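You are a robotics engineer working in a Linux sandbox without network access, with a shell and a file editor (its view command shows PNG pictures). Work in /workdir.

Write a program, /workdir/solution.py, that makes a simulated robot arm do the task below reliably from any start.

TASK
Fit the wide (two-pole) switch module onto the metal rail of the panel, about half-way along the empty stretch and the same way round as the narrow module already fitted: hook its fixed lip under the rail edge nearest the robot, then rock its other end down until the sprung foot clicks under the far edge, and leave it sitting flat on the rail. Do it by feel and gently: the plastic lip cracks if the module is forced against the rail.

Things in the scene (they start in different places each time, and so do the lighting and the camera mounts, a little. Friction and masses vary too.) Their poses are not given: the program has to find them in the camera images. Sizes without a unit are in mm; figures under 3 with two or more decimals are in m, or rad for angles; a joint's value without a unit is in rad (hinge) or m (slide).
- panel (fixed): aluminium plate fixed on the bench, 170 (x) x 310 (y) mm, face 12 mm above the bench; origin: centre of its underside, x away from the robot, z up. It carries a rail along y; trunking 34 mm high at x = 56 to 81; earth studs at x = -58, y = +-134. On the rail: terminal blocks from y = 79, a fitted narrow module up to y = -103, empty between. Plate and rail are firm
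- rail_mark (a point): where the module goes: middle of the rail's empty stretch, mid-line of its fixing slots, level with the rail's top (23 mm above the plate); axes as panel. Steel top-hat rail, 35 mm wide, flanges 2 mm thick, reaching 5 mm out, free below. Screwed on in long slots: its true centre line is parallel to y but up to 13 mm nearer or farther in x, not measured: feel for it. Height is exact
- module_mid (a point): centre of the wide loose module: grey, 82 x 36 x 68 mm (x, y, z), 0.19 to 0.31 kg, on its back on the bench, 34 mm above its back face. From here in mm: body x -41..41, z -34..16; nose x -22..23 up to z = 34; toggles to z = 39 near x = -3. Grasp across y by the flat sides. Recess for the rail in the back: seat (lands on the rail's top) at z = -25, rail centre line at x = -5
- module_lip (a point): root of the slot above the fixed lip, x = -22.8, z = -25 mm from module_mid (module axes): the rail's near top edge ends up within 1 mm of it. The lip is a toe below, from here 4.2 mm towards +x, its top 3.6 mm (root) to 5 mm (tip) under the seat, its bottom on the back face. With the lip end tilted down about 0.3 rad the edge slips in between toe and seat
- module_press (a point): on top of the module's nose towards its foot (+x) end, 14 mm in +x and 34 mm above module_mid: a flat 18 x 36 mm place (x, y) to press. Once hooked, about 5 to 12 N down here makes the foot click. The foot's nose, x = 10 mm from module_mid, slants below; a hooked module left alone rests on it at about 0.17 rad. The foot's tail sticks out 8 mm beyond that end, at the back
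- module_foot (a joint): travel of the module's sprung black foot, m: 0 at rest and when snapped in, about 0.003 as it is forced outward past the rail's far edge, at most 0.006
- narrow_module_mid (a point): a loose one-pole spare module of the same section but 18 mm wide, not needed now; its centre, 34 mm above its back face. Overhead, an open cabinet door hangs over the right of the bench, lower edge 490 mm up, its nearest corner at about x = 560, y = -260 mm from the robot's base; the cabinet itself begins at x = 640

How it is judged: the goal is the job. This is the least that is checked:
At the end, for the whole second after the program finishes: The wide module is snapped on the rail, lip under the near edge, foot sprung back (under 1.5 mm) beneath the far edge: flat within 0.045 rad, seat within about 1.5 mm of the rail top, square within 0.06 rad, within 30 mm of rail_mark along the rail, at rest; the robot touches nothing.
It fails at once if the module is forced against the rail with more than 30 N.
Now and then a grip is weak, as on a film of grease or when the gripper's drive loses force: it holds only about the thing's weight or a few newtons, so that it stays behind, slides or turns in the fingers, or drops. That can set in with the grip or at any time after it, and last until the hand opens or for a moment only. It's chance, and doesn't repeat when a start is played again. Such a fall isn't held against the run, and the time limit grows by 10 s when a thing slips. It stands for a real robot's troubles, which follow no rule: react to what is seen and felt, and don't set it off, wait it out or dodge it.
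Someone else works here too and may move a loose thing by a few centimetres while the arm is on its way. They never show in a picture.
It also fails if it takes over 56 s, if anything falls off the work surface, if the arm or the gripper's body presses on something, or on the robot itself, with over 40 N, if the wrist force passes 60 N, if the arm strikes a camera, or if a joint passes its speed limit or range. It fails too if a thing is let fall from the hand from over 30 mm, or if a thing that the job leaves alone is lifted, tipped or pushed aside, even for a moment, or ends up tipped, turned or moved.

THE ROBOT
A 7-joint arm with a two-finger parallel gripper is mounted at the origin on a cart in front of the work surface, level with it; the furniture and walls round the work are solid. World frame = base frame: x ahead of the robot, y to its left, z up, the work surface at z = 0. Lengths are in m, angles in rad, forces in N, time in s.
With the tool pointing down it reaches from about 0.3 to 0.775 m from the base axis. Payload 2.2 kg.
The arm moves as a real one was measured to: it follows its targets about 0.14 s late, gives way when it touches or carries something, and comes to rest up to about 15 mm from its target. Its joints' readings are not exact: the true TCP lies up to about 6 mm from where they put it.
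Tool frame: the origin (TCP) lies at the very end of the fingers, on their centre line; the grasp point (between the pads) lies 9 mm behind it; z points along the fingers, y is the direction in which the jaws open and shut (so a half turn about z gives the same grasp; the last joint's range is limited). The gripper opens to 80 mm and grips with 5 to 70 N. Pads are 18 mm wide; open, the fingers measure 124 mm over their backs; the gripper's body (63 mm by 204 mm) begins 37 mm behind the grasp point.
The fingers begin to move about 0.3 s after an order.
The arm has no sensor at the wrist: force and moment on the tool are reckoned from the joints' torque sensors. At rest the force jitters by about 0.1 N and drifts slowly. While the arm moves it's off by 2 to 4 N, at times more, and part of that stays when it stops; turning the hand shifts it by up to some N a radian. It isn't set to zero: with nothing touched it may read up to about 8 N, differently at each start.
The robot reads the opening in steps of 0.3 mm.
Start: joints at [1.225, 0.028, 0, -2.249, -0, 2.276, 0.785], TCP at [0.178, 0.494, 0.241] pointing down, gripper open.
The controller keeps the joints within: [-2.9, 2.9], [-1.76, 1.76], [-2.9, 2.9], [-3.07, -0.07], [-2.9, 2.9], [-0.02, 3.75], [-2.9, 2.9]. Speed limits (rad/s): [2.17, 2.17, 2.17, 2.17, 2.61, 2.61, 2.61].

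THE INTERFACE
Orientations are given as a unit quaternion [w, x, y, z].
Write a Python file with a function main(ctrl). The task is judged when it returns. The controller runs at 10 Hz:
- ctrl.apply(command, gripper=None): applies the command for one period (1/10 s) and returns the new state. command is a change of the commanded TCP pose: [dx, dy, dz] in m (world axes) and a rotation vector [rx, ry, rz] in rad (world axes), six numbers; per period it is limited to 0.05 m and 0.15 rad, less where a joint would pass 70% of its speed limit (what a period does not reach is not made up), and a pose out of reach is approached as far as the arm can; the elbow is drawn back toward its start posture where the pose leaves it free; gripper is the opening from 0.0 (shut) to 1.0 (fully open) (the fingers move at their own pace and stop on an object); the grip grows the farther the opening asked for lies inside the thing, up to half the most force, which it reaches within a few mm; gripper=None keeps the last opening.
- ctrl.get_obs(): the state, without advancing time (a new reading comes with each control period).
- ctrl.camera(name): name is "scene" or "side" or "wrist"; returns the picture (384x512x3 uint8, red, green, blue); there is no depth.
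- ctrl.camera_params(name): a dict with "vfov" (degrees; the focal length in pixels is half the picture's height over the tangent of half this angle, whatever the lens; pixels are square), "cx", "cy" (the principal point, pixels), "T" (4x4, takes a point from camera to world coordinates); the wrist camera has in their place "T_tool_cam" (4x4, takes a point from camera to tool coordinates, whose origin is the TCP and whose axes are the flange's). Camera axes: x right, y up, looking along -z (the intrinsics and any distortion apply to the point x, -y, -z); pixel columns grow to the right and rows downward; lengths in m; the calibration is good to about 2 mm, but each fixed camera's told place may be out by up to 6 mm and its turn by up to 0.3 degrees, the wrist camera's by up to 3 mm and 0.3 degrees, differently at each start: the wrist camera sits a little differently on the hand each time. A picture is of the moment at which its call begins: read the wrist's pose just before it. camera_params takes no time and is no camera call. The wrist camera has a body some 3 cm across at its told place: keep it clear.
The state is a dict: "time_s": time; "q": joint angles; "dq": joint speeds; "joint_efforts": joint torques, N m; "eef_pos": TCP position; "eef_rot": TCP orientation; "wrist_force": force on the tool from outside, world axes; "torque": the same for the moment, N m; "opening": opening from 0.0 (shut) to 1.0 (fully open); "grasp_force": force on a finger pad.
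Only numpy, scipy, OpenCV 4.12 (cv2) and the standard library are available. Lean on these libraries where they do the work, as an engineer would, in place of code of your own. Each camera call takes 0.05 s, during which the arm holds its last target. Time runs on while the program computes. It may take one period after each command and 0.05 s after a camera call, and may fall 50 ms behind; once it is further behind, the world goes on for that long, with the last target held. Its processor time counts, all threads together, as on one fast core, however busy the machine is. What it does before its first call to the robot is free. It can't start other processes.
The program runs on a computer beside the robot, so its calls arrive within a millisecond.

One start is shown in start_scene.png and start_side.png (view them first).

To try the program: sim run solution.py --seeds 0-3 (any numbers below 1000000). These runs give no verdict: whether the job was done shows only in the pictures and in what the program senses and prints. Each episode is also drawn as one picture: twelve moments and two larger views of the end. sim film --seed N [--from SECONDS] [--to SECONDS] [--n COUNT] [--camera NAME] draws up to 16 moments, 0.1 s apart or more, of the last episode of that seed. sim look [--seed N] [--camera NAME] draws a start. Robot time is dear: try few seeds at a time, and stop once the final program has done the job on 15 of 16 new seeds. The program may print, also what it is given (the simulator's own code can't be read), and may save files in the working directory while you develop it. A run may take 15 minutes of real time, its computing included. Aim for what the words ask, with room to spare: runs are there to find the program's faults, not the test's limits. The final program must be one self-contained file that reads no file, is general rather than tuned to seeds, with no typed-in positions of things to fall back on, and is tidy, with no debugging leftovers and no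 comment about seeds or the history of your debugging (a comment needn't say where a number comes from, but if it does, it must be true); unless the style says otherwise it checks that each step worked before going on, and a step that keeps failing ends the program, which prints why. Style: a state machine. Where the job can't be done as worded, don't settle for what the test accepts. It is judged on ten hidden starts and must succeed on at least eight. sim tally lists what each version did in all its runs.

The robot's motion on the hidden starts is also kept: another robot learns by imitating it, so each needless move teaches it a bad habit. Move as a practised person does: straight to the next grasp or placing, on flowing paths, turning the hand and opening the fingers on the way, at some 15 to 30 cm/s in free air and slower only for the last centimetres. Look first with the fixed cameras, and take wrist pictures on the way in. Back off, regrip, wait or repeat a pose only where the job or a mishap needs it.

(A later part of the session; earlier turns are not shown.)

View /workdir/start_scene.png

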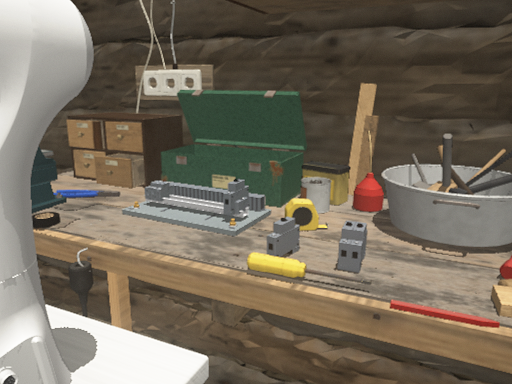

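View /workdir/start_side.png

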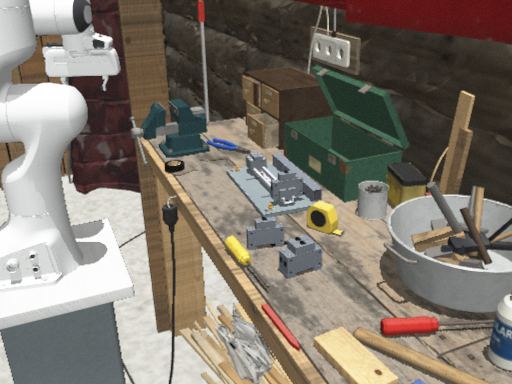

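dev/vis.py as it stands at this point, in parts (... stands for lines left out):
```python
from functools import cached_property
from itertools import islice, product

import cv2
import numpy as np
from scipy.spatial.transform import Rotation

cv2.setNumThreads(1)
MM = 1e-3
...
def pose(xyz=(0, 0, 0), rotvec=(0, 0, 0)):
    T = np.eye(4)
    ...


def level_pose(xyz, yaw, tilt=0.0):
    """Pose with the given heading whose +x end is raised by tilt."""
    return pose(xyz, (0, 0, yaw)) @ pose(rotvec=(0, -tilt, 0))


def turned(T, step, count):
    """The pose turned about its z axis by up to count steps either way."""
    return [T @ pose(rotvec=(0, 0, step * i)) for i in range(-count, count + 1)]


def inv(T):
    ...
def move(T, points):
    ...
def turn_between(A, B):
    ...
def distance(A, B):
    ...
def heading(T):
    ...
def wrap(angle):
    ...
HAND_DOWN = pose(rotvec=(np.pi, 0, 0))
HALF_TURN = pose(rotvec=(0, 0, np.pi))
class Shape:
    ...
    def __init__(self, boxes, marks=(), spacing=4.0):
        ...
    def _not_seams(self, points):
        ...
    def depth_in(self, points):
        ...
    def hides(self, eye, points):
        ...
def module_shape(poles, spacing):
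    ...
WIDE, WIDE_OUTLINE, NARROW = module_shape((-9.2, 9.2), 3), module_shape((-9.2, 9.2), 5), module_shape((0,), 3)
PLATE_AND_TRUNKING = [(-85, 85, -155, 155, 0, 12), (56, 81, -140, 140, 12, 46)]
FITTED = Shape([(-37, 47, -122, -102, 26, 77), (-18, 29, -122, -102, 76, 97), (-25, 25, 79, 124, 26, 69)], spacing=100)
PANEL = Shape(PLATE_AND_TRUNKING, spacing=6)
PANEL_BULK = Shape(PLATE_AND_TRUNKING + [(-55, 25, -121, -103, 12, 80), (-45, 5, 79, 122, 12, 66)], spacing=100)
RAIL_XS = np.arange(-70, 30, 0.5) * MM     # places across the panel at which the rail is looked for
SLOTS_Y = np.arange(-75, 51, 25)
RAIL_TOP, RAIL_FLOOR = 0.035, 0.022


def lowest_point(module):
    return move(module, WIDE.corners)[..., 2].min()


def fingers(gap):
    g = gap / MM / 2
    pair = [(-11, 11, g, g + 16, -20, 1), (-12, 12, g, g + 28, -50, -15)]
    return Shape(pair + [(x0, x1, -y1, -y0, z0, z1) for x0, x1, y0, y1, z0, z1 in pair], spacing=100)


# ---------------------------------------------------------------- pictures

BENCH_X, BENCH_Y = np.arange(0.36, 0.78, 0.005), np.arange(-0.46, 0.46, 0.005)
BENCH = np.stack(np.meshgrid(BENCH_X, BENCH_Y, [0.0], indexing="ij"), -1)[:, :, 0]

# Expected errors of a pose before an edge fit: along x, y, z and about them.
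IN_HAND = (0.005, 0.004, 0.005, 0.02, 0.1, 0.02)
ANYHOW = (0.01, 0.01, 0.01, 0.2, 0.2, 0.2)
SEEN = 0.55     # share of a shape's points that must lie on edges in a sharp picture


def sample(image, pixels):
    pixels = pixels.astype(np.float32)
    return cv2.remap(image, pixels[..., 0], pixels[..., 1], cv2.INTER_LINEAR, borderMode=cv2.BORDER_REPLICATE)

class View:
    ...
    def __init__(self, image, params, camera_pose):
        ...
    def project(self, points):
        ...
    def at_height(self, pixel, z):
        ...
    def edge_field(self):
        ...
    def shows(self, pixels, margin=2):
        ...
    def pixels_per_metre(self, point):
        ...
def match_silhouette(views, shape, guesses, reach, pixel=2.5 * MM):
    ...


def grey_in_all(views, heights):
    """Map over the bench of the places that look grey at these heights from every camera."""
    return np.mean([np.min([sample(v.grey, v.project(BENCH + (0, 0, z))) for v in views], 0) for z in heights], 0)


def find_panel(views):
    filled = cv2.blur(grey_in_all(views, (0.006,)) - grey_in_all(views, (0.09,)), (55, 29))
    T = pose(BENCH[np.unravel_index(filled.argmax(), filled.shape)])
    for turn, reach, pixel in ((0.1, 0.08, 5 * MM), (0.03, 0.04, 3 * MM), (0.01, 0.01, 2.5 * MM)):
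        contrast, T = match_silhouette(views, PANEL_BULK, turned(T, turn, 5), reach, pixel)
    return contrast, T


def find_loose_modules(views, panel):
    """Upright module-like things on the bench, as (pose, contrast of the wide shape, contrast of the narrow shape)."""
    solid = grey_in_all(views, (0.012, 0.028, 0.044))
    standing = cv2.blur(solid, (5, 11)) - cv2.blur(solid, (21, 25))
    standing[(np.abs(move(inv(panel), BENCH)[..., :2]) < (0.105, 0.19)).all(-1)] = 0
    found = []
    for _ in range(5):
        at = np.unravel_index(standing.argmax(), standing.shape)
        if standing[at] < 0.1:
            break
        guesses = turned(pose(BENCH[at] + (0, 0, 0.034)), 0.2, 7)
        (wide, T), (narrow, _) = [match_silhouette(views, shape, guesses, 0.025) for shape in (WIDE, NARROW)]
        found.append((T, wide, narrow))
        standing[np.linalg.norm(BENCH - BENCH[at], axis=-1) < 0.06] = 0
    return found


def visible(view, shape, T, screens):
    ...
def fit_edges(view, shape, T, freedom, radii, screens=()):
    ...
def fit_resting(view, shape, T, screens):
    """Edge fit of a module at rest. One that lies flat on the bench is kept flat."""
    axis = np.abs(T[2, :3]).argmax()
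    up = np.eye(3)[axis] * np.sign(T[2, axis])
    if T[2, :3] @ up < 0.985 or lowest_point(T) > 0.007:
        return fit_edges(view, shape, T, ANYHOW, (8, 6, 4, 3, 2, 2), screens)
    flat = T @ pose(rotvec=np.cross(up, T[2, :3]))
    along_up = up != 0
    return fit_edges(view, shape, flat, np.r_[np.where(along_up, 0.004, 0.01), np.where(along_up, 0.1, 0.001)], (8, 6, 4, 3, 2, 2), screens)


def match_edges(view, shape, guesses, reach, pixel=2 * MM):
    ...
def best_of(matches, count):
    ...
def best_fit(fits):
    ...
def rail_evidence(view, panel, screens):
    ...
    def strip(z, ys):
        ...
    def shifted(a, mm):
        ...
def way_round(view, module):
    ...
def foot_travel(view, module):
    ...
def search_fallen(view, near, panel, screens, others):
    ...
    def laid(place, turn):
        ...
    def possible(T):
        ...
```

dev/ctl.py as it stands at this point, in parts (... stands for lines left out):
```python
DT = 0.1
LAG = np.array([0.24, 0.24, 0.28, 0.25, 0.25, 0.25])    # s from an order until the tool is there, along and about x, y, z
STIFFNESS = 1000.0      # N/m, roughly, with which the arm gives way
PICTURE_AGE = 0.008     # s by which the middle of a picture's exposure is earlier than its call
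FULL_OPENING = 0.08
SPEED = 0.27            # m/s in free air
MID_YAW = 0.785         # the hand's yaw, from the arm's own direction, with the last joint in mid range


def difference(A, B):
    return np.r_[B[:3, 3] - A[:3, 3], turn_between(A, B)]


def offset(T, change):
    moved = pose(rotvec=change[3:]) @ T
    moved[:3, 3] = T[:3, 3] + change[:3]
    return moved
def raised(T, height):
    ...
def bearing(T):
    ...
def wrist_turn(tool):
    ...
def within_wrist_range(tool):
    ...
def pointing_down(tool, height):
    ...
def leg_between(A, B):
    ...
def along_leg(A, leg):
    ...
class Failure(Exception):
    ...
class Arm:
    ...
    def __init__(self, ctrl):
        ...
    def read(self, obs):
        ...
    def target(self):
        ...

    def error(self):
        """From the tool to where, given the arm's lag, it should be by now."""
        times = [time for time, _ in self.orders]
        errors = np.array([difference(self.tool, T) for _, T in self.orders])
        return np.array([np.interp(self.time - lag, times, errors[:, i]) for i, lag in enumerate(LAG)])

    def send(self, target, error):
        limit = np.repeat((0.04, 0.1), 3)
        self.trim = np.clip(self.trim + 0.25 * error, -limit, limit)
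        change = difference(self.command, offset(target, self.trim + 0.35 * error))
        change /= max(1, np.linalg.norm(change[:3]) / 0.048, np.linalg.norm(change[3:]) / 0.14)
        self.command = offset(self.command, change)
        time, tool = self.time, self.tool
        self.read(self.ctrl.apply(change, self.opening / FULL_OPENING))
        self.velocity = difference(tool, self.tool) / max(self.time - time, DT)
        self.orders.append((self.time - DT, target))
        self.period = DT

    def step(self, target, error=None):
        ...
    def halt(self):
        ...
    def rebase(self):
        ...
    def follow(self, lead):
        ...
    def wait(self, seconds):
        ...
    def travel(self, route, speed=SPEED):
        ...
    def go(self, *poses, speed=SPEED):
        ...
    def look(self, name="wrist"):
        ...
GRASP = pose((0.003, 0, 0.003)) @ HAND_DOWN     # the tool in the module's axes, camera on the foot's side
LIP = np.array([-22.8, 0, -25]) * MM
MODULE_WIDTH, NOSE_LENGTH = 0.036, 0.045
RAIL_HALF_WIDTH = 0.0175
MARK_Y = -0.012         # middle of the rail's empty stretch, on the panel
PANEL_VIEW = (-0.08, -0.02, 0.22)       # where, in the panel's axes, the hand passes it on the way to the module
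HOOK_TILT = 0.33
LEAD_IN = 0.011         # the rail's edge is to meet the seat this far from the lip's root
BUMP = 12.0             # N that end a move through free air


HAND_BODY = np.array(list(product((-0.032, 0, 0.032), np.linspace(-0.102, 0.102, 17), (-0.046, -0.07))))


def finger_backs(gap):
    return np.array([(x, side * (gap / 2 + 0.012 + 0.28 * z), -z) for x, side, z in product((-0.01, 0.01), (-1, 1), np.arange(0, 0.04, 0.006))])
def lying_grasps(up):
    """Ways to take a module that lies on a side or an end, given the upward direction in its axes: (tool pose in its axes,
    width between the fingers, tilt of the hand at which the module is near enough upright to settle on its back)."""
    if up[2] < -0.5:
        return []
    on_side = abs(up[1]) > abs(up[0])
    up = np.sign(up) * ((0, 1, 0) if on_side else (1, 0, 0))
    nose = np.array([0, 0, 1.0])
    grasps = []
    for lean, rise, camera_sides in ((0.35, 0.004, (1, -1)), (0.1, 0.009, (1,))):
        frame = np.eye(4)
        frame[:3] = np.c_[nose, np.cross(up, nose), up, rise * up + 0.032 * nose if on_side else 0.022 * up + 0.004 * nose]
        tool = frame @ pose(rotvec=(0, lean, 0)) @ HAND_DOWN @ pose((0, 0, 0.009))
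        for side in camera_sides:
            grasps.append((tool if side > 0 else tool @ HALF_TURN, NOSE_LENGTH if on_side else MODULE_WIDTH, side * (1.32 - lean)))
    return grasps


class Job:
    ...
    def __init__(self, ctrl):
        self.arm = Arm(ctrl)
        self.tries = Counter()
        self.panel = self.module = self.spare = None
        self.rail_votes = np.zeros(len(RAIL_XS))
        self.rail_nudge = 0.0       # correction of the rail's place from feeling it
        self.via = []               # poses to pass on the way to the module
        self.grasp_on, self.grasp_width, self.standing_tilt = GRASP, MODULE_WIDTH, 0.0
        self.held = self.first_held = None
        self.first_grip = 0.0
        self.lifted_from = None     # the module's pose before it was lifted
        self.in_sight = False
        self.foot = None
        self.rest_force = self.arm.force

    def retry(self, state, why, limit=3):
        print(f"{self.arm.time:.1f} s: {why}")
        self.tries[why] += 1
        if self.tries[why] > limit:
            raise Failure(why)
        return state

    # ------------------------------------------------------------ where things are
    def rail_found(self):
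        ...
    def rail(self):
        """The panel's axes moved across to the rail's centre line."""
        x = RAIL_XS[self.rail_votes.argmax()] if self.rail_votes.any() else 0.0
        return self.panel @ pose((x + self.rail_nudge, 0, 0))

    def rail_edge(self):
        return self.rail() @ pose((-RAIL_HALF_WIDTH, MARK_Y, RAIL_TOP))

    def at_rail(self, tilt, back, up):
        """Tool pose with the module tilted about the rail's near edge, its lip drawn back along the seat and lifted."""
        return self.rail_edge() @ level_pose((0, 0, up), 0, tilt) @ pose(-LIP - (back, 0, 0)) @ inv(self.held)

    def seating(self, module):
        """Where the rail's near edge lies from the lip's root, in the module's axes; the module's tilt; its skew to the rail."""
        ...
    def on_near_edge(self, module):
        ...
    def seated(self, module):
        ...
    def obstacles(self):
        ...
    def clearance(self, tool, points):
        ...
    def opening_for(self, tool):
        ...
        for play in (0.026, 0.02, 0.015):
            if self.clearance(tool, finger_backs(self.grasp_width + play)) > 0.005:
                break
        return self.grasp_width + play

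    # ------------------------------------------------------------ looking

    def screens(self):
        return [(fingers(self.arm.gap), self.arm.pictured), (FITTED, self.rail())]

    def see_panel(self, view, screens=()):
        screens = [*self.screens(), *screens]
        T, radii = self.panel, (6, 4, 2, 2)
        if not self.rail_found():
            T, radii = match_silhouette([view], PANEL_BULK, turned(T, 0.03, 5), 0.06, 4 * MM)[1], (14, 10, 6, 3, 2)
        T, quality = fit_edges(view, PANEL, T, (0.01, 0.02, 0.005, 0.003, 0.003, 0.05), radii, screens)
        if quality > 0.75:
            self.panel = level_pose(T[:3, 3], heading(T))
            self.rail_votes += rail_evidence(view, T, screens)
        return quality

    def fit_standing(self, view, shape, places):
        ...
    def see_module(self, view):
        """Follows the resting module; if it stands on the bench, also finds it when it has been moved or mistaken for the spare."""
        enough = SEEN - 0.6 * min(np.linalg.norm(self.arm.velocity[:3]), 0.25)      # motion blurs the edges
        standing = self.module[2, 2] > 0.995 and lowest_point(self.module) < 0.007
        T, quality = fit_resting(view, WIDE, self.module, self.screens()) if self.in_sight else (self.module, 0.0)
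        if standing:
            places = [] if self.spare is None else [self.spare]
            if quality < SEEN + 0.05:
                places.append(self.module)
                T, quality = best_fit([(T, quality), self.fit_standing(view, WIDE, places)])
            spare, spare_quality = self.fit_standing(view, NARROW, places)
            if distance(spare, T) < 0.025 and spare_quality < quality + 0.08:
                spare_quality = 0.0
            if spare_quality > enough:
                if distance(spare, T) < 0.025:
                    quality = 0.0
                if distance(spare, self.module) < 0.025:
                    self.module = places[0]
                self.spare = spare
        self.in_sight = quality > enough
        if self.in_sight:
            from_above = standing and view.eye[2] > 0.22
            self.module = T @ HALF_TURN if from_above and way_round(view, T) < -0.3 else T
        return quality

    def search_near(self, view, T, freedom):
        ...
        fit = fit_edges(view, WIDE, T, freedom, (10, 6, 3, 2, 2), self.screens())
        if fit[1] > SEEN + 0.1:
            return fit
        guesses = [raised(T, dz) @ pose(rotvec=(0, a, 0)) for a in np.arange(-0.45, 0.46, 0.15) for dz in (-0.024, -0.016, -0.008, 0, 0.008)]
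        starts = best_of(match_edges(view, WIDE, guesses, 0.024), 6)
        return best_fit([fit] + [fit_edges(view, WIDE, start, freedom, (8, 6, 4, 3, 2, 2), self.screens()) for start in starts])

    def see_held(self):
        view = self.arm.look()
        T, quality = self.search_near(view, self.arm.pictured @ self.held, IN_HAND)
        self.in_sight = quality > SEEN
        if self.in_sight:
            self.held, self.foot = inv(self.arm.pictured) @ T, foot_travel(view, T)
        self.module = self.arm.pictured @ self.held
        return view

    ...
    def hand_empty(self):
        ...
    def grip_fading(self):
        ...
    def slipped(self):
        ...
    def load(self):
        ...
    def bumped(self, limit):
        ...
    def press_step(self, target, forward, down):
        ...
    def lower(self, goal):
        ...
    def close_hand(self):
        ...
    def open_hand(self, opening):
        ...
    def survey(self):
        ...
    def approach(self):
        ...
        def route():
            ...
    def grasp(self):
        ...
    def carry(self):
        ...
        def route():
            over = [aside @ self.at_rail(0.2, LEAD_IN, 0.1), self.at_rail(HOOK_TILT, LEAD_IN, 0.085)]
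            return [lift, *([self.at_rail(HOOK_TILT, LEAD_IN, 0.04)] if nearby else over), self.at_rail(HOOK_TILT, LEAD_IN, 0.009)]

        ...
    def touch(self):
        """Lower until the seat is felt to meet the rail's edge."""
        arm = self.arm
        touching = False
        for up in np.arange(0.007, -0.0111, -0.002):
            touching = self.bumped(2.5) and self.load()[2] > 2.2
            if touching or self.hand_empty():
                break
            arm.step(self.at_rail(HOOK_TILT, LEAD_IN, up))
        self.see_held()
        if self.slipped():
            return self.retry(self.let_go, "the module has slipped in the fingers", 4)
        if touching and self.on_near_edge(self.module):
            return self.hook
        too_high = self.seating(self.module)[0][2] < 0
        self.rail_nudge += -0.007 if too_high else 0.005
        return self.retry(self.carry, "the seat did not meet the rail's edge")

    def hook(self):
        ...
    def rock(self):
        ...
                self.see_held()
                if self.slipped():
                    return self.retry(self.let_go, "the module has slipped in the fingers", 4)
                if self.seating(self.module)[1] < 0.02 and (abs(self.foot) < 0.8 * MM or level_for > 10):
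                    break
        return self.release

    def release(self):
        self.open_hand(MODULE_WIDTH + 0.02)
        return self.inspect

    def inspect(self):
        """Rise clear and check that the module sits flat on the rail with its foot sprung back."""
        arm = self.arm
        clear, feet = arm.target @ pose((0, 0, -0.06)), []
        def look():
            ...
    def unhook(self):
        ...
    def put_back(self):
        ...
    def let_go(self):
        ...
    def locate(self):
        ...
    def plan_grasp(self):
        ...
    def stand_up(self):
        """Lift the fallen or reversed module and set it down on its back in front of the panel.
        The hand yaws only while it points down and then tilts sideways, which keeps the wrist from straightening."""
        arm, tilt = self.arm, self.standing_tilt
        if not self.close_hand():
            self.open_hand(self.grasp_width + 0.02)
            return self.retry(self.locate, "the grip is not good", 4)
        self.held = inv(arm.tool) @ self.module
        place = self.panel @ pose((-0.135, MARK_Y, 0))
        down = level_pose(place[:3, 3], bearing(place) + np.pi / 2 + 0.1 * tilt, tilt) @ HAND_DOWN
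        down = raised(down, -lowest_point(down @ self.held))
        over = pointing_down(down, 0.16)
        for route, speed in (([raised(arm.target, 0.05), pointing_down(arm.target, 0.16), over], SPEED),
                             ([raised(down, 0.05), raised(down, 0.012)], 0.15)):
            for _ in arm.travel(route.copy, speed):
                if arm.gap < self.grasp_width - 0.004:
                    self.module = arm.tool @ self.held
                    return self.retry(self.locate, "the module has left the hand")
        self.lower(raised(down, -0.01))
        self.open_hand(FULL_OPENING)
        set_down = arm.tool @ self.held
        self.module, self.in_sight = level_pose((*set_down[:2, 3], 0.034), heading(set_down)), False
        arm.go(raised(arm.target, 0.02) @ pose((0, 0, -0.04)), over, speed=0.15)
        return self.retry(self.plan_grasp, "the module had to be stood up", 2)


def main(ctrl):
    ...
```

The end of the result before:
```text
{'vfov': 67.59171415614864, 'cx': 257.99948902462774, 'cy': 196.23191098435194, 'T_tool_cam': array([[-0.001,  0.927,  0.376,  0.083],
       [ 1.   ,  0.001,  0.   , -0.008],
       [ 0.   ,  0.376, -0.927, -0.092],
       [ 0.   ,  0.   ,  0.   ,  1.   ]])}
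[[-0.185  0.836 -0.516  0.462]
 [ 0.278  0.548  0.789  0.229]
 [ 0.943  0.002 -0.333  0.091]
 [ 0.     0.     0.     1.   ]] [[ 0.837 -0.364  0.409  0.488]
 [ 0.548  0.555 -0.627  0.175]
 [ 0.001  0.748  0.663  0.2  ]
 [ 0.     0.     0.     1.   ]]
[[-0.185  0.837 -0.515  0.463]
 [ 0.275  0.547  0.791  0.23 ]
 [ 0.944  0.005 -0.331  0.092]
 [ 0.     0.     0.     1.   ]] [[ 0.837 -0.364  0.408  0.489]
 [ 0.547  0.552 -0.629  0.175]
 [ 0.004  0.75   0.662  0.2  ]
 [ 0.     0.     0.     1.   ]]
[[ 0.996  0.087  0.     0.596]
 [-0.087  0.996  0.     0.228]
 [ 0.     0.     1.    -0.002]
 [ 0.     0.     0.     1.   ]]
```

```bash
cd /workdir; python3 - <<'E'
import re
s=open('dev/vis.py').read()+open('dev/ctl.py').read()
def rep(a,b,n=1):
    global s
    assert s.count(a)>=1,a
    assert s.count(a)==n,(a,s.count(a))
    s=s.replace(a,b)
rep('''from functools import cached_property
''','''"""Fits the wide switch module onto the panel's rail.

The fixed cameras give the rough places of the panel and the loose modules. Wrist pictures taken on the
way refine them, show where the rail lies and follow the module in the hand. The rail's edge and the root
of the lip are then found by feel, and the module is rocked down under light, controlled force.

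States of the plain job: survey, approach, grasp, carry, touch, hook, rock, release, inspect.
States for mishaps: unhook, put_back, let_go, locate, plan_grasp, stand_up.
"""
from collections import Counter, deque
from functools import cached_property
''')
rep('''        T, quality = fit_resting(view, WIDE, self.module, self.screens()) if self.in_sight else (self.module, 0.0)
''','''        T, quality = self.module, 0.0
        if self.in_sight or not standing:
            T, quality = fit_resting(view, WIDE, T, self.screens())
''')
rep('''        place = self.panel @ pose((-0.135, MARK_Y, 0))
        down = level_pose(place[:3, 3], bearing(place) + np.pi / 2 + 0.1 * tilt, tilt) @ HAND_DOWN
''','''        place = self.panel @ pose((-0.14, MARK_Y + 0.04 * tilt, 0))     # the hand then leans over the empty stretch
        down = level_pose(place[:3, 3], bearing(place) + np.pi / 2 - 0.2, tilt) @ HAND_DOWN
''')
rep('''([raised(down, 0.05), raised(down, 0.012)], 0.15)''','''([raised(down, 0.05), raised(down, 0.012)], 0.2)''')
rep('''over, speed=0.15)''','''over, speed=0.2)''')
open('solution.py','w').write(s)
E
awk 'length>120' solution.py | wc -l; awk 'length>120{print FNR": "$0}' solution.py; python3 -m pyflakes solution.py; which black ruff flake8 yapf autopep8; for w in $(grep -oE "^(def |class )?[A-Za-z_]+" solution.py | sed 's/def //;s/class //' | sort -u); do c=$(grep -cw $w solution.py); [ $c -lt 2 ] && echo $w; done | tr '\n' ' '
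```

```text
30
118:     """The housing with its foot's tail and rivets and, for each pole, the toggle, two screw heads and two wire holes."""
120:     boxes = [(-41, 41, -w, w, -25, 16), (-22, 23, -w, w, 16, 34), (-41, -22.8, -w, w, -34, -25), (20, 41, -w, w, -34, -25),
173:     """A picture with its camera pose. Grey things are told from the wooden bench by the ratio of blue to red, which shadows leave alone."""
217:     """Slides each guessed pose over the bench by up to reach; returns the best (contrast, pose): grey inside the outline less grey around it."""
274:     """Which of the shape's edge points the picture shows: not hidden by itself or the screens, nor too foreshortened."""
312:         jacobian = np.stack([((view.project(move(T @ pose(d[:3], d[3:]), points)) - pixels) * normals).sum(1) for d in np.diag(freedom) * 0.01], 1) * 100
332:     return fit_edges(view, shape, flat, np.r_[np.where(along_up, 0.004, 0.01), np.where(along_up, 0.1, 0.001)], (8, 6, 4, 3, 2, 2), screens)
336:     """Slides each guessed pose sideways by up to reach to where its edges best meet the picture's; returns (score, pose) for each."""
365:     """For each of RAIL_XS, how much it looks like the rail's centre line: an edge on either side and dark slots along the floor."""
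383:     darker = np.minimum(shifted(light, 4.5), shifted(light, -4.5)) - np.maximum(shifted(light, 1.5), shifted(light, -1.5))
416:     faces = [pose(rotvec=np.pi / 2 * np.array(axis)) for axis in ((0, 0, 0), (1, 0, 0), (-1, 0, 0), (0, 1, 0), (0, -1, 0))]
428:             guesses = [laid(T[:3, 3], pose(rotvec=(0, 0, yaw)) @ turn @ flip) for yaw in (-0.1, 0, 0.1) for flip in (np.eye(4), HALF_TURN)]
440: LAG = np.array([0.24, 0.24, 0.28, 0.25, 0.25, 0.25])    # s from an order until the tool is there, along and about x, y, z
618:     return np.array([(x, side * (gap / 2 + 0.012 + 0.28 * z), -z) for x, side, z in product((-0.01, 0.01), (-1, 1), np.arange(0, 0.04, 0.006))])
622:     """Ways to take a module that lies on a side or an end, given the upward direction in its axes: (tool pose in its axes,
632:         frame[:3] = np.c_[nose, np.cross(up, nose), up, rise * up + 0.032 * nose if on_side else 0.022 * up + 0.004 * nose]
635:             grasps.append((tool if side > 0 else tool @ HALF_TURN, NOSE_LENGTH if on_side else MODULE_WIDTH, side * (1.32 - lean)))
682:         """Where the rail's near edge lies from the lip's root, in the module's axes; the module's tilt; its skew to the rail."""
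735:         """Follows the resting module; if it stands on the bench, also finds it when it has been moved or mistaken for the spare."""
766:         guesses = [raised(T, dz) @ pose(rotvec=(0, a, 0)) for a in np.arange(-0.45, 0.46, 0.15) for dz in (-0.024, -0.016, -0.008, 0, 0.008)]
768:         return best_fit([fit] + [fit_edges(view, WIDE, start, freedom, (8, 6, 4, 3, 2, 2), self.screens()) for start in starts])
789:         return not self.in_sight or self.grip_fading() or np.linalg.norm(slip[:3]) > 0.005 or np.linalg.norm(slip[3:]) > 0.14
803:         """One period with the push on the rail held at the given forces; forward None leaves that direction to the target."""
831:         """Takes the load off the module while the fingers get going, so that the arm does not spring when they let go."""
859:         """Swing over to the module and come down around it, taking wrist pictures of the panel and the module on the way."""
911:         nearby = abs(from_mark[1]) < 0.06 and abs(from_mark[0]) < 0.08 and self.seating(start)[2] < 0.5 and self.rail_found()
917:             return [lift, *([self.at_rail(HOOK_TILT, LEAD_IN, 0.04)] if nearby else over), self.at_rail(HOOK_TILT, LEAD_IN, 0.009)]
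1074:         near = np.array([min(self.module[0, 3], self.panel[0, 3] - 0.08), self.module[1, 3] + (0, 0.15, -0.3)[self.tries[why]], 0])
1095:             options = sorted(lying_grasps(module[2, :3]), key=lambda o: abs(o[2]) + 0.2 * abs(wrist_turn(module @ o[0]) - MID_YAW))
1098:             if within_wrist_range(tool) and self.clearance(tool, np.vstack([HAND_BODY, finger_backs(self.grasp_width + 0.015)])) > 0:
cv main 
which: no black in (/usr/local/sbin:/usr/local/bin:/usr/sbin:/usr/bin:/sbin:/bin)
which: no ruff in (/usr/local/sbin:/usr/local/bin:/usr/sbin:/usr/bin:/sbin:/bin)
which: no flake8 in (/usr/local/sbin:/usr/local/bin:/usr/sbin:/usr/bin:/sbin:/bin)
which: no yapf in (/usr/local/sbin:/usr/local/bin:/usr/sbin:/usr/bin:/sbin:/bin)
which: no autopep8 in (/usr/local/sbin:/usr/local/bin:/usr/sbin:/usr/bin:/sbin:/bin)
```

```bash
cd /workdir; python3 - <<'E'
s=open('solution.py').read()
def rep(a,b,n=1):
    global s
    assert s.count(a)==n,(a,s.count(a))
    s=s.replace(a,b)
rep('''"""The housing with its foot's tail and rivets and, for each pole, the toggle, two screw heads and two wire holes."""''','''"""The housing with its foot's tail and rivets and, for each pole, a toggle, two screws and two wire holes."""''')
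rep('''    boxes = [(-41, 41, -w, w, -25, 16), (-22, 23, -w, w, 16, 34), (-41, -22.8, -w, w, -34, -25), (20, 41, -w, w, -34, -25),
             (-22.8, -18.6, -w, w, -34, -29.5)]''','''    boxes = [(-41, 41, -w, w, -25, 16), (-22, 23, -w, w, 16, 34),
             (-41, -22.8, -w, w, -34, -25), (20, 41, -w, w, -34, -25), (-22.8, -18.6, -w, w, -34, -29.5)]''')
rep('''"""A picture with its camera pose. Grey things are told from the wooden bench by the ratio of blue to red, which shadows leave alone."""''','''"""A picture with its camera pose.
    Grey things are told from the wooden bench by the ratio of blue to red, which shadows leave alone."""''')
rep('''by up to reach; returns the best (contrast, pose): grey inside the outline less grey around it."""''','''by up to reach.
    Returns the best (contrast, pose), the contrast being grey inside the outline less grey around it."""''')
rep('''"""Which of the shape's edge points the picture shows: not hidden by itself or the screens, nor too foreshortened."""''','''"""Which of the shape's edge points show: not hidden by itself or the screens, nor too foreshortened."""''')
rep('''        jacobian = np.stack([((view.project(move(T @ pose(d[:3], d[3:]), points)) - pixels) * normals).sum(1) for d in np.diag(freedom) * 0.01], 1) * 100
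''','''        nudged = [view.project(move(T @ pose(d[:3], d[3:]), points)) for d in np.diag(freedom) * 0.01]
        jacobian = ((np.array(nudged) - pixels) * normals).sum(-1).T / 0.01
''')
rep('''        return fit_edges(view, shape, T, ANYHOW, (8, 6, 4, 3, 2, 2), screens)''','''        return fit_edges(view, shape, T, ANYHOW, COARSE_TO_FINE, screens)''')
rep('''    along_up = up != 0
    return fit_edges(view, shape, flat, np.r_[np.where(along_up, 0.004, 0.01), np.where(along_up, 0.1, 0.001)], (8, 6, 4, 3, 2, 2), screens)''','''    freedom = np.r_[np.where(up, 0.004, 0.01), np.where(up, 0.1, 0.001)]
    return fit_edges(view, shape, flat, freedom, COARSE_TO_FINE, screens)''')
rep('''SEEN = 0.55     # share''','''COARSE_TO_FINE = (8, 6, 4, 3, 2, 2)     # pixels within which the rounds of an edge fit look for an edge
SEEN = 0.55     # share''')
rep('''best meet the picture's; returns (score, pose) for each."""''','''best meet the picture's.
    Returns (score, pose) for each."""''')
rep('''"""For each of RAIL_XS, how much it looks like the rail's centre line: an edge on either side and dark slots along the floor."""''','''"""How much each of RAIL_XS looks like the rail's centre line: an edge on either side, dark slots on the floor."""''')
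rep('''    darker = np.minimum(shifted(light, 4.5), shifted(light, -4.5)) - np.maximum(shifted(light, 1.5), shifted(light, -1.5))
    slots = (np.tanh(3 * darker)''','''    beside = np.minimum(shifted(light, 4.5), shifted(light, -4.5))
    within = np.maximum(shifted(light, 1.5), shifted(light, -1.5))
    slots = (np.tanh(3 * (beside - within))''')
rep('''    faces = [pose(rotvec=np.pi / 2 * np.array(axis)) for axis in ((0, 0, 0), (1, 0, 0), (-1, 0, 0), (0, 1, 0), (0, -1, 0))]
    leans = [pose(rotvec=0.35 * np.array(axis)) for axis in ((1, 0, 0), (-1, 0, 0), (0, 1, 0), (0, -1, 0))]
''','''    axes = np.array([(1, 0, 0), (-1, 0, 0), (0, 1, 0), (0, -1, 0)])
    faces = [pose()] + [pose(rotvec=np.pi / 2 * axis) for axis in axes]
    leans = [pose(rotvec=0.35 * axis) for axis in axes]
''')
rep('''            guesses = [laid(T[:3, 3], pose(rotvec=(0, 0, yaw)) @ turn @ flip) for yaw in (-0.1, 0, 0.1) for flip in (np.eye(4), HALF_TURN)]''','''            guesses = [laid(T[:3, 3], pose(rotvec=(0, 0, yaw)) @ turn @ flip)
                       for yaw in (-0.1, 0, 0.1) for flip in (pose(), HALF_TURN)]''')
rep('''LAG = np.array([0.24, 0.24, 0.28, 0.25, 0.25, 0.25])    # s from an order until the tool is there, along and about x, y, z''','''LAG = (0.24, 0.24, 0.28, 0.25, 0.25, 0.25)      # s from an order until the tool is there, along and about x, y, z''')
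rep('''BUMP = 12.0             # N that end a move through free air


HAND_BODY =''','''BUMP = 12.0             # N that end a move through free air
HAND_BODY =''')
rep('''    return np.array([(x, side * (gap / 2 + 0.012 + 0.28 * z), -z) for x, side, z in product((-0.01, 0.01), (-1, 1), np.arange(0, 0.04, 0.006))])''','''    """Points on the outer sides of the fingers, in the tool's axes."""
    grid = product((-0.01, 0.01), (-1, 1), np.arange(0, 0.04, 0.006))
    return np.array([(x, side * (gap / 2 + 0.012 + 0.28 * z), -z) for x, side, z in grid])''')
rep('''"""Ways to take a module that lies on a side or an end, given the upward direction in its axes: (tool pose in its axes,
    width between the fingers, tilt of the hand at which the module is near enough upright to settle on its back)."""''','''"""Ways to take a module that lies on a side or an end, given the upward direction in its axes. Each is (tool pose
    in its axes, width between the fingers, tilt of the hand at which the module will settle on its back)."""''')
rep('''    grasps = []
    for lean''','''    width = NOSE_LENGTH if on_side else MODULE_WIDTH
    grasps = []
    for lean''')
rep('''        frame[:3] = np.c_[nose, np.cross(up, nose), up, rise * up + 0.032 * nose if on_side else 0.022 * up + 0.004 * nose]''','''        point = rise * up + 0.032 * nose if on_side else 0.022 * up + 0.004 * nose
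        frame[:3] = np.c_[nose, np.cross(up, nose), up, point]''')
rep('''NOSE_LENGTH if on_side else MODULE_WIDTH, side * (1.32''','''width, side * (1.32''')
rep('''"""Where the rail's near edge lies from the lip's root, in the module's axes; the module's tilt; its skew to the rail."""''','''"""Where the rail's near edge lies from the lip's root, in the module's axes; the module's tilt; its skew."""''')
rep('''"""Follows the resting module; if it stands on the bench, also finds it when it has been moved or mistaken for the spare."""''','''"""Follows the resting module.
        If it stands on the bench, also finds it when it has been moved or mistaken for the spare."""''')
rep('''        guesses = [raised(T, dz) @ pose(rotvec=(0, a, 0)) for a in np.arange(-0.45, 0.46, 0.15) for dz in (-0.024, -0.016, -0.008, 0, 0.008)]''','''        guesses = [raised(T, height) @ pose(rotvec=(0, tilt, 0))
                   for tilt in np.arange(-0.45, 0.46, 0.15) for height in (-0.024, -0.016, -0.008, 0, 0.008)]''')
rep('''        return best_fit([fit] + [fit_edges(view, WIDE, start, freedom, (8, 6, 4, 3, 2, 2), self.screens()) for start in starts])''','''        fits = [fit_edges(view, WIDE, start, freedom, COARSE_TO_FINE, self.screens()) for start in starts]
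        return best_fit([fit] + fits)''')
rep('''        return not self.in_sight or self.grip_fading() or np.linalg.norm(slip[:3]) > 0.005 or np.linalg.norm(slip[3:]) > 0.14''','''        shifted = np.linalg.norm(slip[:3]) > 0.005 or np.linalg.norm(slip[3:]) > 0.14
        return shifted or not self.in_sight or self.grip_fading()''')
rep('''at the given forces; forward None leaves that direction to the target."""''','''at the given forces.
        If forward is None, that direction is left to the target."""''')
rep('''"""Takes the load off the module while the fingers get going, so that the arm does not spring when they let go."""''','''"""Takes the load off the module while the fingers get going, so that the arm does not spring as they open."""''')
rep('''"""Swing over to the module and come down around it, taking wrist pictures of the panel and the module on the way."""''','''"""Swing over to the module and come down around it, taking wrist pictures of the panel and of it on the way."""''')
rep('''        nearby = abs(from_mark[1]) < 0.06 and abs(from_mark[0]) < 0.08 and self.seating(start)[2] < 0.5 and self.rail_found()''','''        nearby = (np.abs(from_mark[:2]) < (0.08, 0.06)).all() and self.seating(start)[2] < 0.5 and self.rail_found()''')
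rep('''            over = [aside @ self.at_rail(0.2, LEAD_IN, 0.1), self.at_rail(HOOK_TILT, LEAD_IN, 0.085)]
            return [lift, *([self.at_rail(HOOK_TILT, LEAD_IN, 0.04)] if nearby else over), self.at_rail(HOOK_TILT, LEAD_IN, 0.009)]''','''            above, goal = [self.at_rail(HOOK_TILT, up) for up in (0.04 if nearby else 0.085, 0.009)]
            return [lift, above, goal] if nearby else [lift, aside @ self.at_rail(0.2, 0.1), above, goal]''')
rep('self.at_rail(HOOK_TILT, LEAD_IN, up)','self.at_rail(HOOK_TILT, up)')
rep('def at_rail(self, tilt, back, up):','def at_rail(self, tilt, up):')
rep('pose(-LIP - (back, 0, 0))','pose(-LIP - (LEAD_IN, 0, 0))')
rep('''        near = np.array([min(self.module[0, 3], self.panel[0, 3] - 0.08), self.module[1, 3] + (0, 0.15, -0.3)[self.tries[why]], 0])''','''        aside = (0, 0.15, -0.3)[self.tries[why]]
        near = np.array([min(self.module[0, 3], self.panel[0, 3] - 0.08), self.module[1, 3] + aside, 0])''')
rep('''            options = sorted(lying_grasps(module[2, :3]), key=lambda o: abs(o[2]) + 0.2 * abs(wrist_turn(module @ o[0]) - MID_YAW))''','''            options = lying_grasps(module[2, :3])
            options.sort(key=lambda option: abs(option[2]) + 0.2 * abs(wrist_turn(module @ option[0]) - MID_YAW))''')
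rep('''            if within_wrist_range(tool) and self.clearance(tool, np.vstack([HAND_BODY, finger_backs(self.grasp_width + 0.015)])) > 0:''','''            hand = np.vstack([HAND_BODY, finger_backs(self.grasp_width + 0.015)])
            if within_wrist_range(tool) and self.clearance(tool, hand) > 0:''')
# return values nobody uses
rep('''            self.rail_votes += rail_evidence(view, T, screens)
        return quality
''','''            self.rail_votes += rail_evidence(view, T, screens)
''')
rep('''way_round(view, T) < -0.3 else T
        return quality
''','''way_round(view, T) < -0.3 else T
''')
# docstrings
rep('''def find_panel(views):
''','''def find_panel(views):
    """Rough (contrast, pose) of the panel: the large patch that is grey low down but not high up."""
''')
rep('''def fingers(gap):
''','''def fingers(gap):
    """The two fingers, in the tool's axes, as they hide things from the wrist camera."""
''')
rep('''    def retry(self, state, why, limit=3):
''','''    def retry(self, state, why, limit=3):
        """Goes on with state after a mishap, unless that mishap has come up too often."""
''')
rep('''    def see_panel(self, view, screens=()):
''','''    def see_panel(self, view, screens=()):
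        """Refines the panel's pose and adds to the evidence of where its rail lies."""
''')
rep('''    def see_held(self):
''','''    def see_held(self):
        """Takes and returns a picture, noting how the module sits in the hand and how far its foot stands out."""
''')
rep('''    def screens(self):
''','''    def screens(self):
        """What may stand between the wrist camera and the thing looked at."""
''')
rep('''    def release(self):
''','''    def release(self):
        """Open the hand just enough to rise clear of the module."""
''')
rep('''    def send(self, target, error):
''','''    def send(self, target, error):
        """Commands the target for one period, corrected by the error and by its running sum, the trim."""
''')
rep('''def difference(A, B):
''','''def difference(A, B):
    """Shift and rotation vector, in world axes, that take pose A to pose B."""
''')
rep('''def turned(T, step, count):''','''def headings_around(T, step, count):''')
s=s.replace('turned(T,','headings_around(T,').replace('turned(pose(','headings_around(pose(')
rep('''        self.held = self.first_held = None
''','''        self.held = self.first_held = None      # the module in the tool's axes, now and when it was grasped
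''')
open('solution.py','w').write(s)
E
awk 'length>120{print FNR": "$0}' solution.py; grep -n "turned\b\|headings_around" solution.py; python3 -c "import solution"; grep -n "import" solution.py
```

```text
735:             T, radii = match_silhouette([view], PANEL_BULK, headings_around(T, 0.03, 5), 0.06, 4 * MM)[1], (14, 10, 6, 3, 2)
36:def headings_around(T, step, count):
37:    """The pose turned about its z axis by up to count steps either way."""
257:        contrast, T = match_silhouette(views, PANEL_BULK, headings_around(T, turn, 5), reach, pixel)
271:        guesses = headings_around(pose(BENCH[at] + (0, 0, 0.034)), 0.2, 7)
735:            T, radii = match_silhouette([view], PANEL_BULK, headings_around(T, 0.03, 5), 0.06, 4 * MM)[1], (14, 10, 6, 3, 2)
746:                _, T = match_silhouette([view], shape, headings_around(T, 0.15, 5), 0.06)
778:        """Finds the module after it has slid or turned a little between the fingers."""
1005:        base, turned, level_for = arm.target, 0.0, 0
1010:            turned += np.clip(aim + 0.005, 0, 0.025 if aim > 0.06 else 0.013)
1013:            self.press_step(pivot @ level_pose((0, 0, 0), 0, -turned) @ inv(pivot) @ base, 4 if aim > 0.12 else 2, down)
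10:from collections import Counter, deque
11:from functools import cached_property
12:from itertools import islice, product
14:import cv2
15:import numpy as np
16:from scipy.spatial.transform import Rotation
```

```bash
cd /workdir; python3 - <<'E'
s=open('solution.py').read()
a='''            T, radii = match_silhouette([view], PANEL_BULK, headings_around(T, 0.03, 5), 0.06, 4 * MM)[1], (14, 10, 6, 3, 2)
'''
b='''            _, T = match_silhouette([view], PANEL_BULK, headings_around(T, 0.03, 5), 0.06, 4 * MM)
            radii = (14, 10, 6, 3, 2)
'''
assert a in s
open('solution.py','w').write(s.replace(a,b))
E
rm -rf __pycache__; sim run solution.py --seeds 100-105 | tee dev/f1.txt
```

```text
seed 100: ran (14.86 s, 0.21 s of it while the program computed)
  peaks (forces smoothed over 0.04 s; joint_speed as a share of its limit): {'wrist_N': 6.84, 'joint_speed': 0.4}
  printed:
    13.5 s: the module is on the rail
seed 101: ran (15.51 s, 0.21 s of it while the program computed)
  peaks (forces smoothed over 0.04 s; joint_speed as a share of its limit): {'wrist_N': 8.1, 'joint_speed': 0.38}
  printed:
    14.2 s: the module is on the rail
seed 102: ran (14.21 s, 0.21 s of it while the program computed)
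  peaks (forces smoothed over 0.04 s; joint_speed as a share of its limit): {'wrist_N': 10.61, 'joint_speed': 0.4}; upsets: ['module was moved 26 mm at 2.9 s']
  printed:
    12.9 s: the module is on the rail
seed 103: ran (14.1 s, 0.2 s of it while the program computed)
  peaks (forces smoothed over 0.04 s; joint_speed as a share of its limit): {'wrist_N': 6.61, 'joint_speed': 0.31}; upsets: ['module was moved 18 mm at 2.9 s']
  printed:
    12.8 s: the module is on the rail
seed 104: ran (15.36 s, 0.21 s of it while the program computed)
  peaks (forces smoothed over 0.04 s; joint_speed as a share of its limit): {'wrist_N': 7.9, 'joint_speed': 0.45}
  printed:
    14.0 s: the module is on the rail
seed 105: ran (14.67 s, 0.22 s of it while the program computed)
  peaks (forces smoothed over 0.04 s; joint_speed as a share of its limit): {'wrist_N': 8.54, 'joint_speed': 0.38}; upsets: ['module was moved 29 mm at 3.2 s']
  printed:
    13.3 s: the module is on the rail
seed 100 drawn, picture: /workdir/pics/film_74_100.png
seed 101 drawn, picture: /workdir/pics/film_74_101.png
seed 102 drawn, picture: /workdir/pics/film_74_102.png
seed 103 drawn, picture: /workdir/pics/film_74_103.png
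seed 104 drawn, picture: /workdir/pics/film_74_104.png
seed 105 drawn, picture: /workdir/pics/film_74_105.png
6 run
```

View /workdir/pics/film_74_102.png

```bash
cd /workdir; sim run solution.py --seeds 106-110 | tee dev/f2.txt
```

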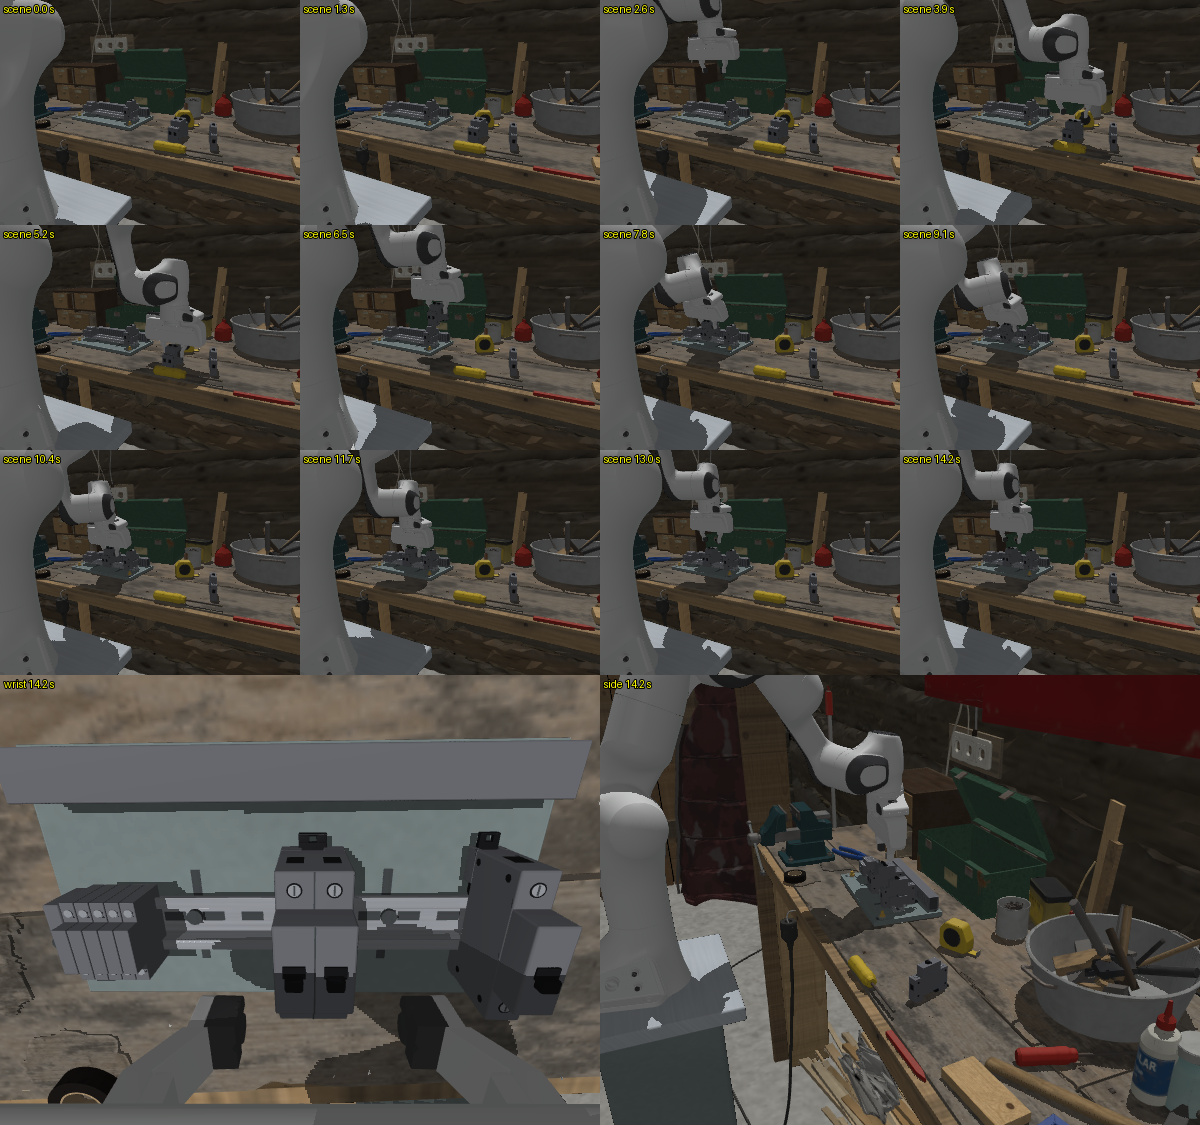

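```text
seed 106: ran (15.76 s, 0.21 s of it while the program computed)
  peaks (forces smoothed over 0.04 s; joint_speed as a share of its limit): {'wrist_N': 8.47, 'joint_speed': 0.32}
  printed:
    14.4 s: the module is on the rail
seed 107: ran (15.11 s, 0.21 s of it while the program computed)
  peaks (forces smoothed over 0.04 s; joint_speed as a share of its limit): {'wrist_N': 7.57, 'joint_speed': 0.33}
  printed:
    13.8 s: the module is on the rail
seed 108: ran (16.75 s, 0.2 s of it while the program computed)
  peaks (forces smoothed over 0.04 s; joint_speed as a share of its limit): {'wrist_N': 8.94, 'joint_speed': 0.4}; upsets: ['module was moved 27 mm at 3.0 s']
  printed:
    9.8 s: the module has slipped in the fingers
    15.4 s: the module is on the rail
seed 109: ran (15.35 s, 0.2 s of it while the program computed)
  peaks (forces smoothed over 0.04 s; joint_speed as a share of its limit): {'wrist_N': 7.66, 'joint_speed': 0.41}
  printed:
    14.0 s: the module is on the rail
seed 110: ran (17.5 s, 0.2 s of it while the program computed)
  peaks (forces smoothed over 0.04 s; joint_speed as a share of its limit): {'wrist_N': 8.53, 'joint_speed': 0.35}
  printed:
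    10.8 s: the module has slipped in the fingers
    16.1 s: the module is on the rail
seed 106 drawn, picture: /workdir/pics/film_79_106.png
seed 107 drawn, picture: /workdir/pics/film_79_107.png
seed 108 drawn, picture: /workdir/pics/film_79_108.png
seed 109 drawn, picture: /workdir/pics/film_79_109.png
seed 110 drawn, picture: /workdir/pics/film_79_110.png
5 run
```

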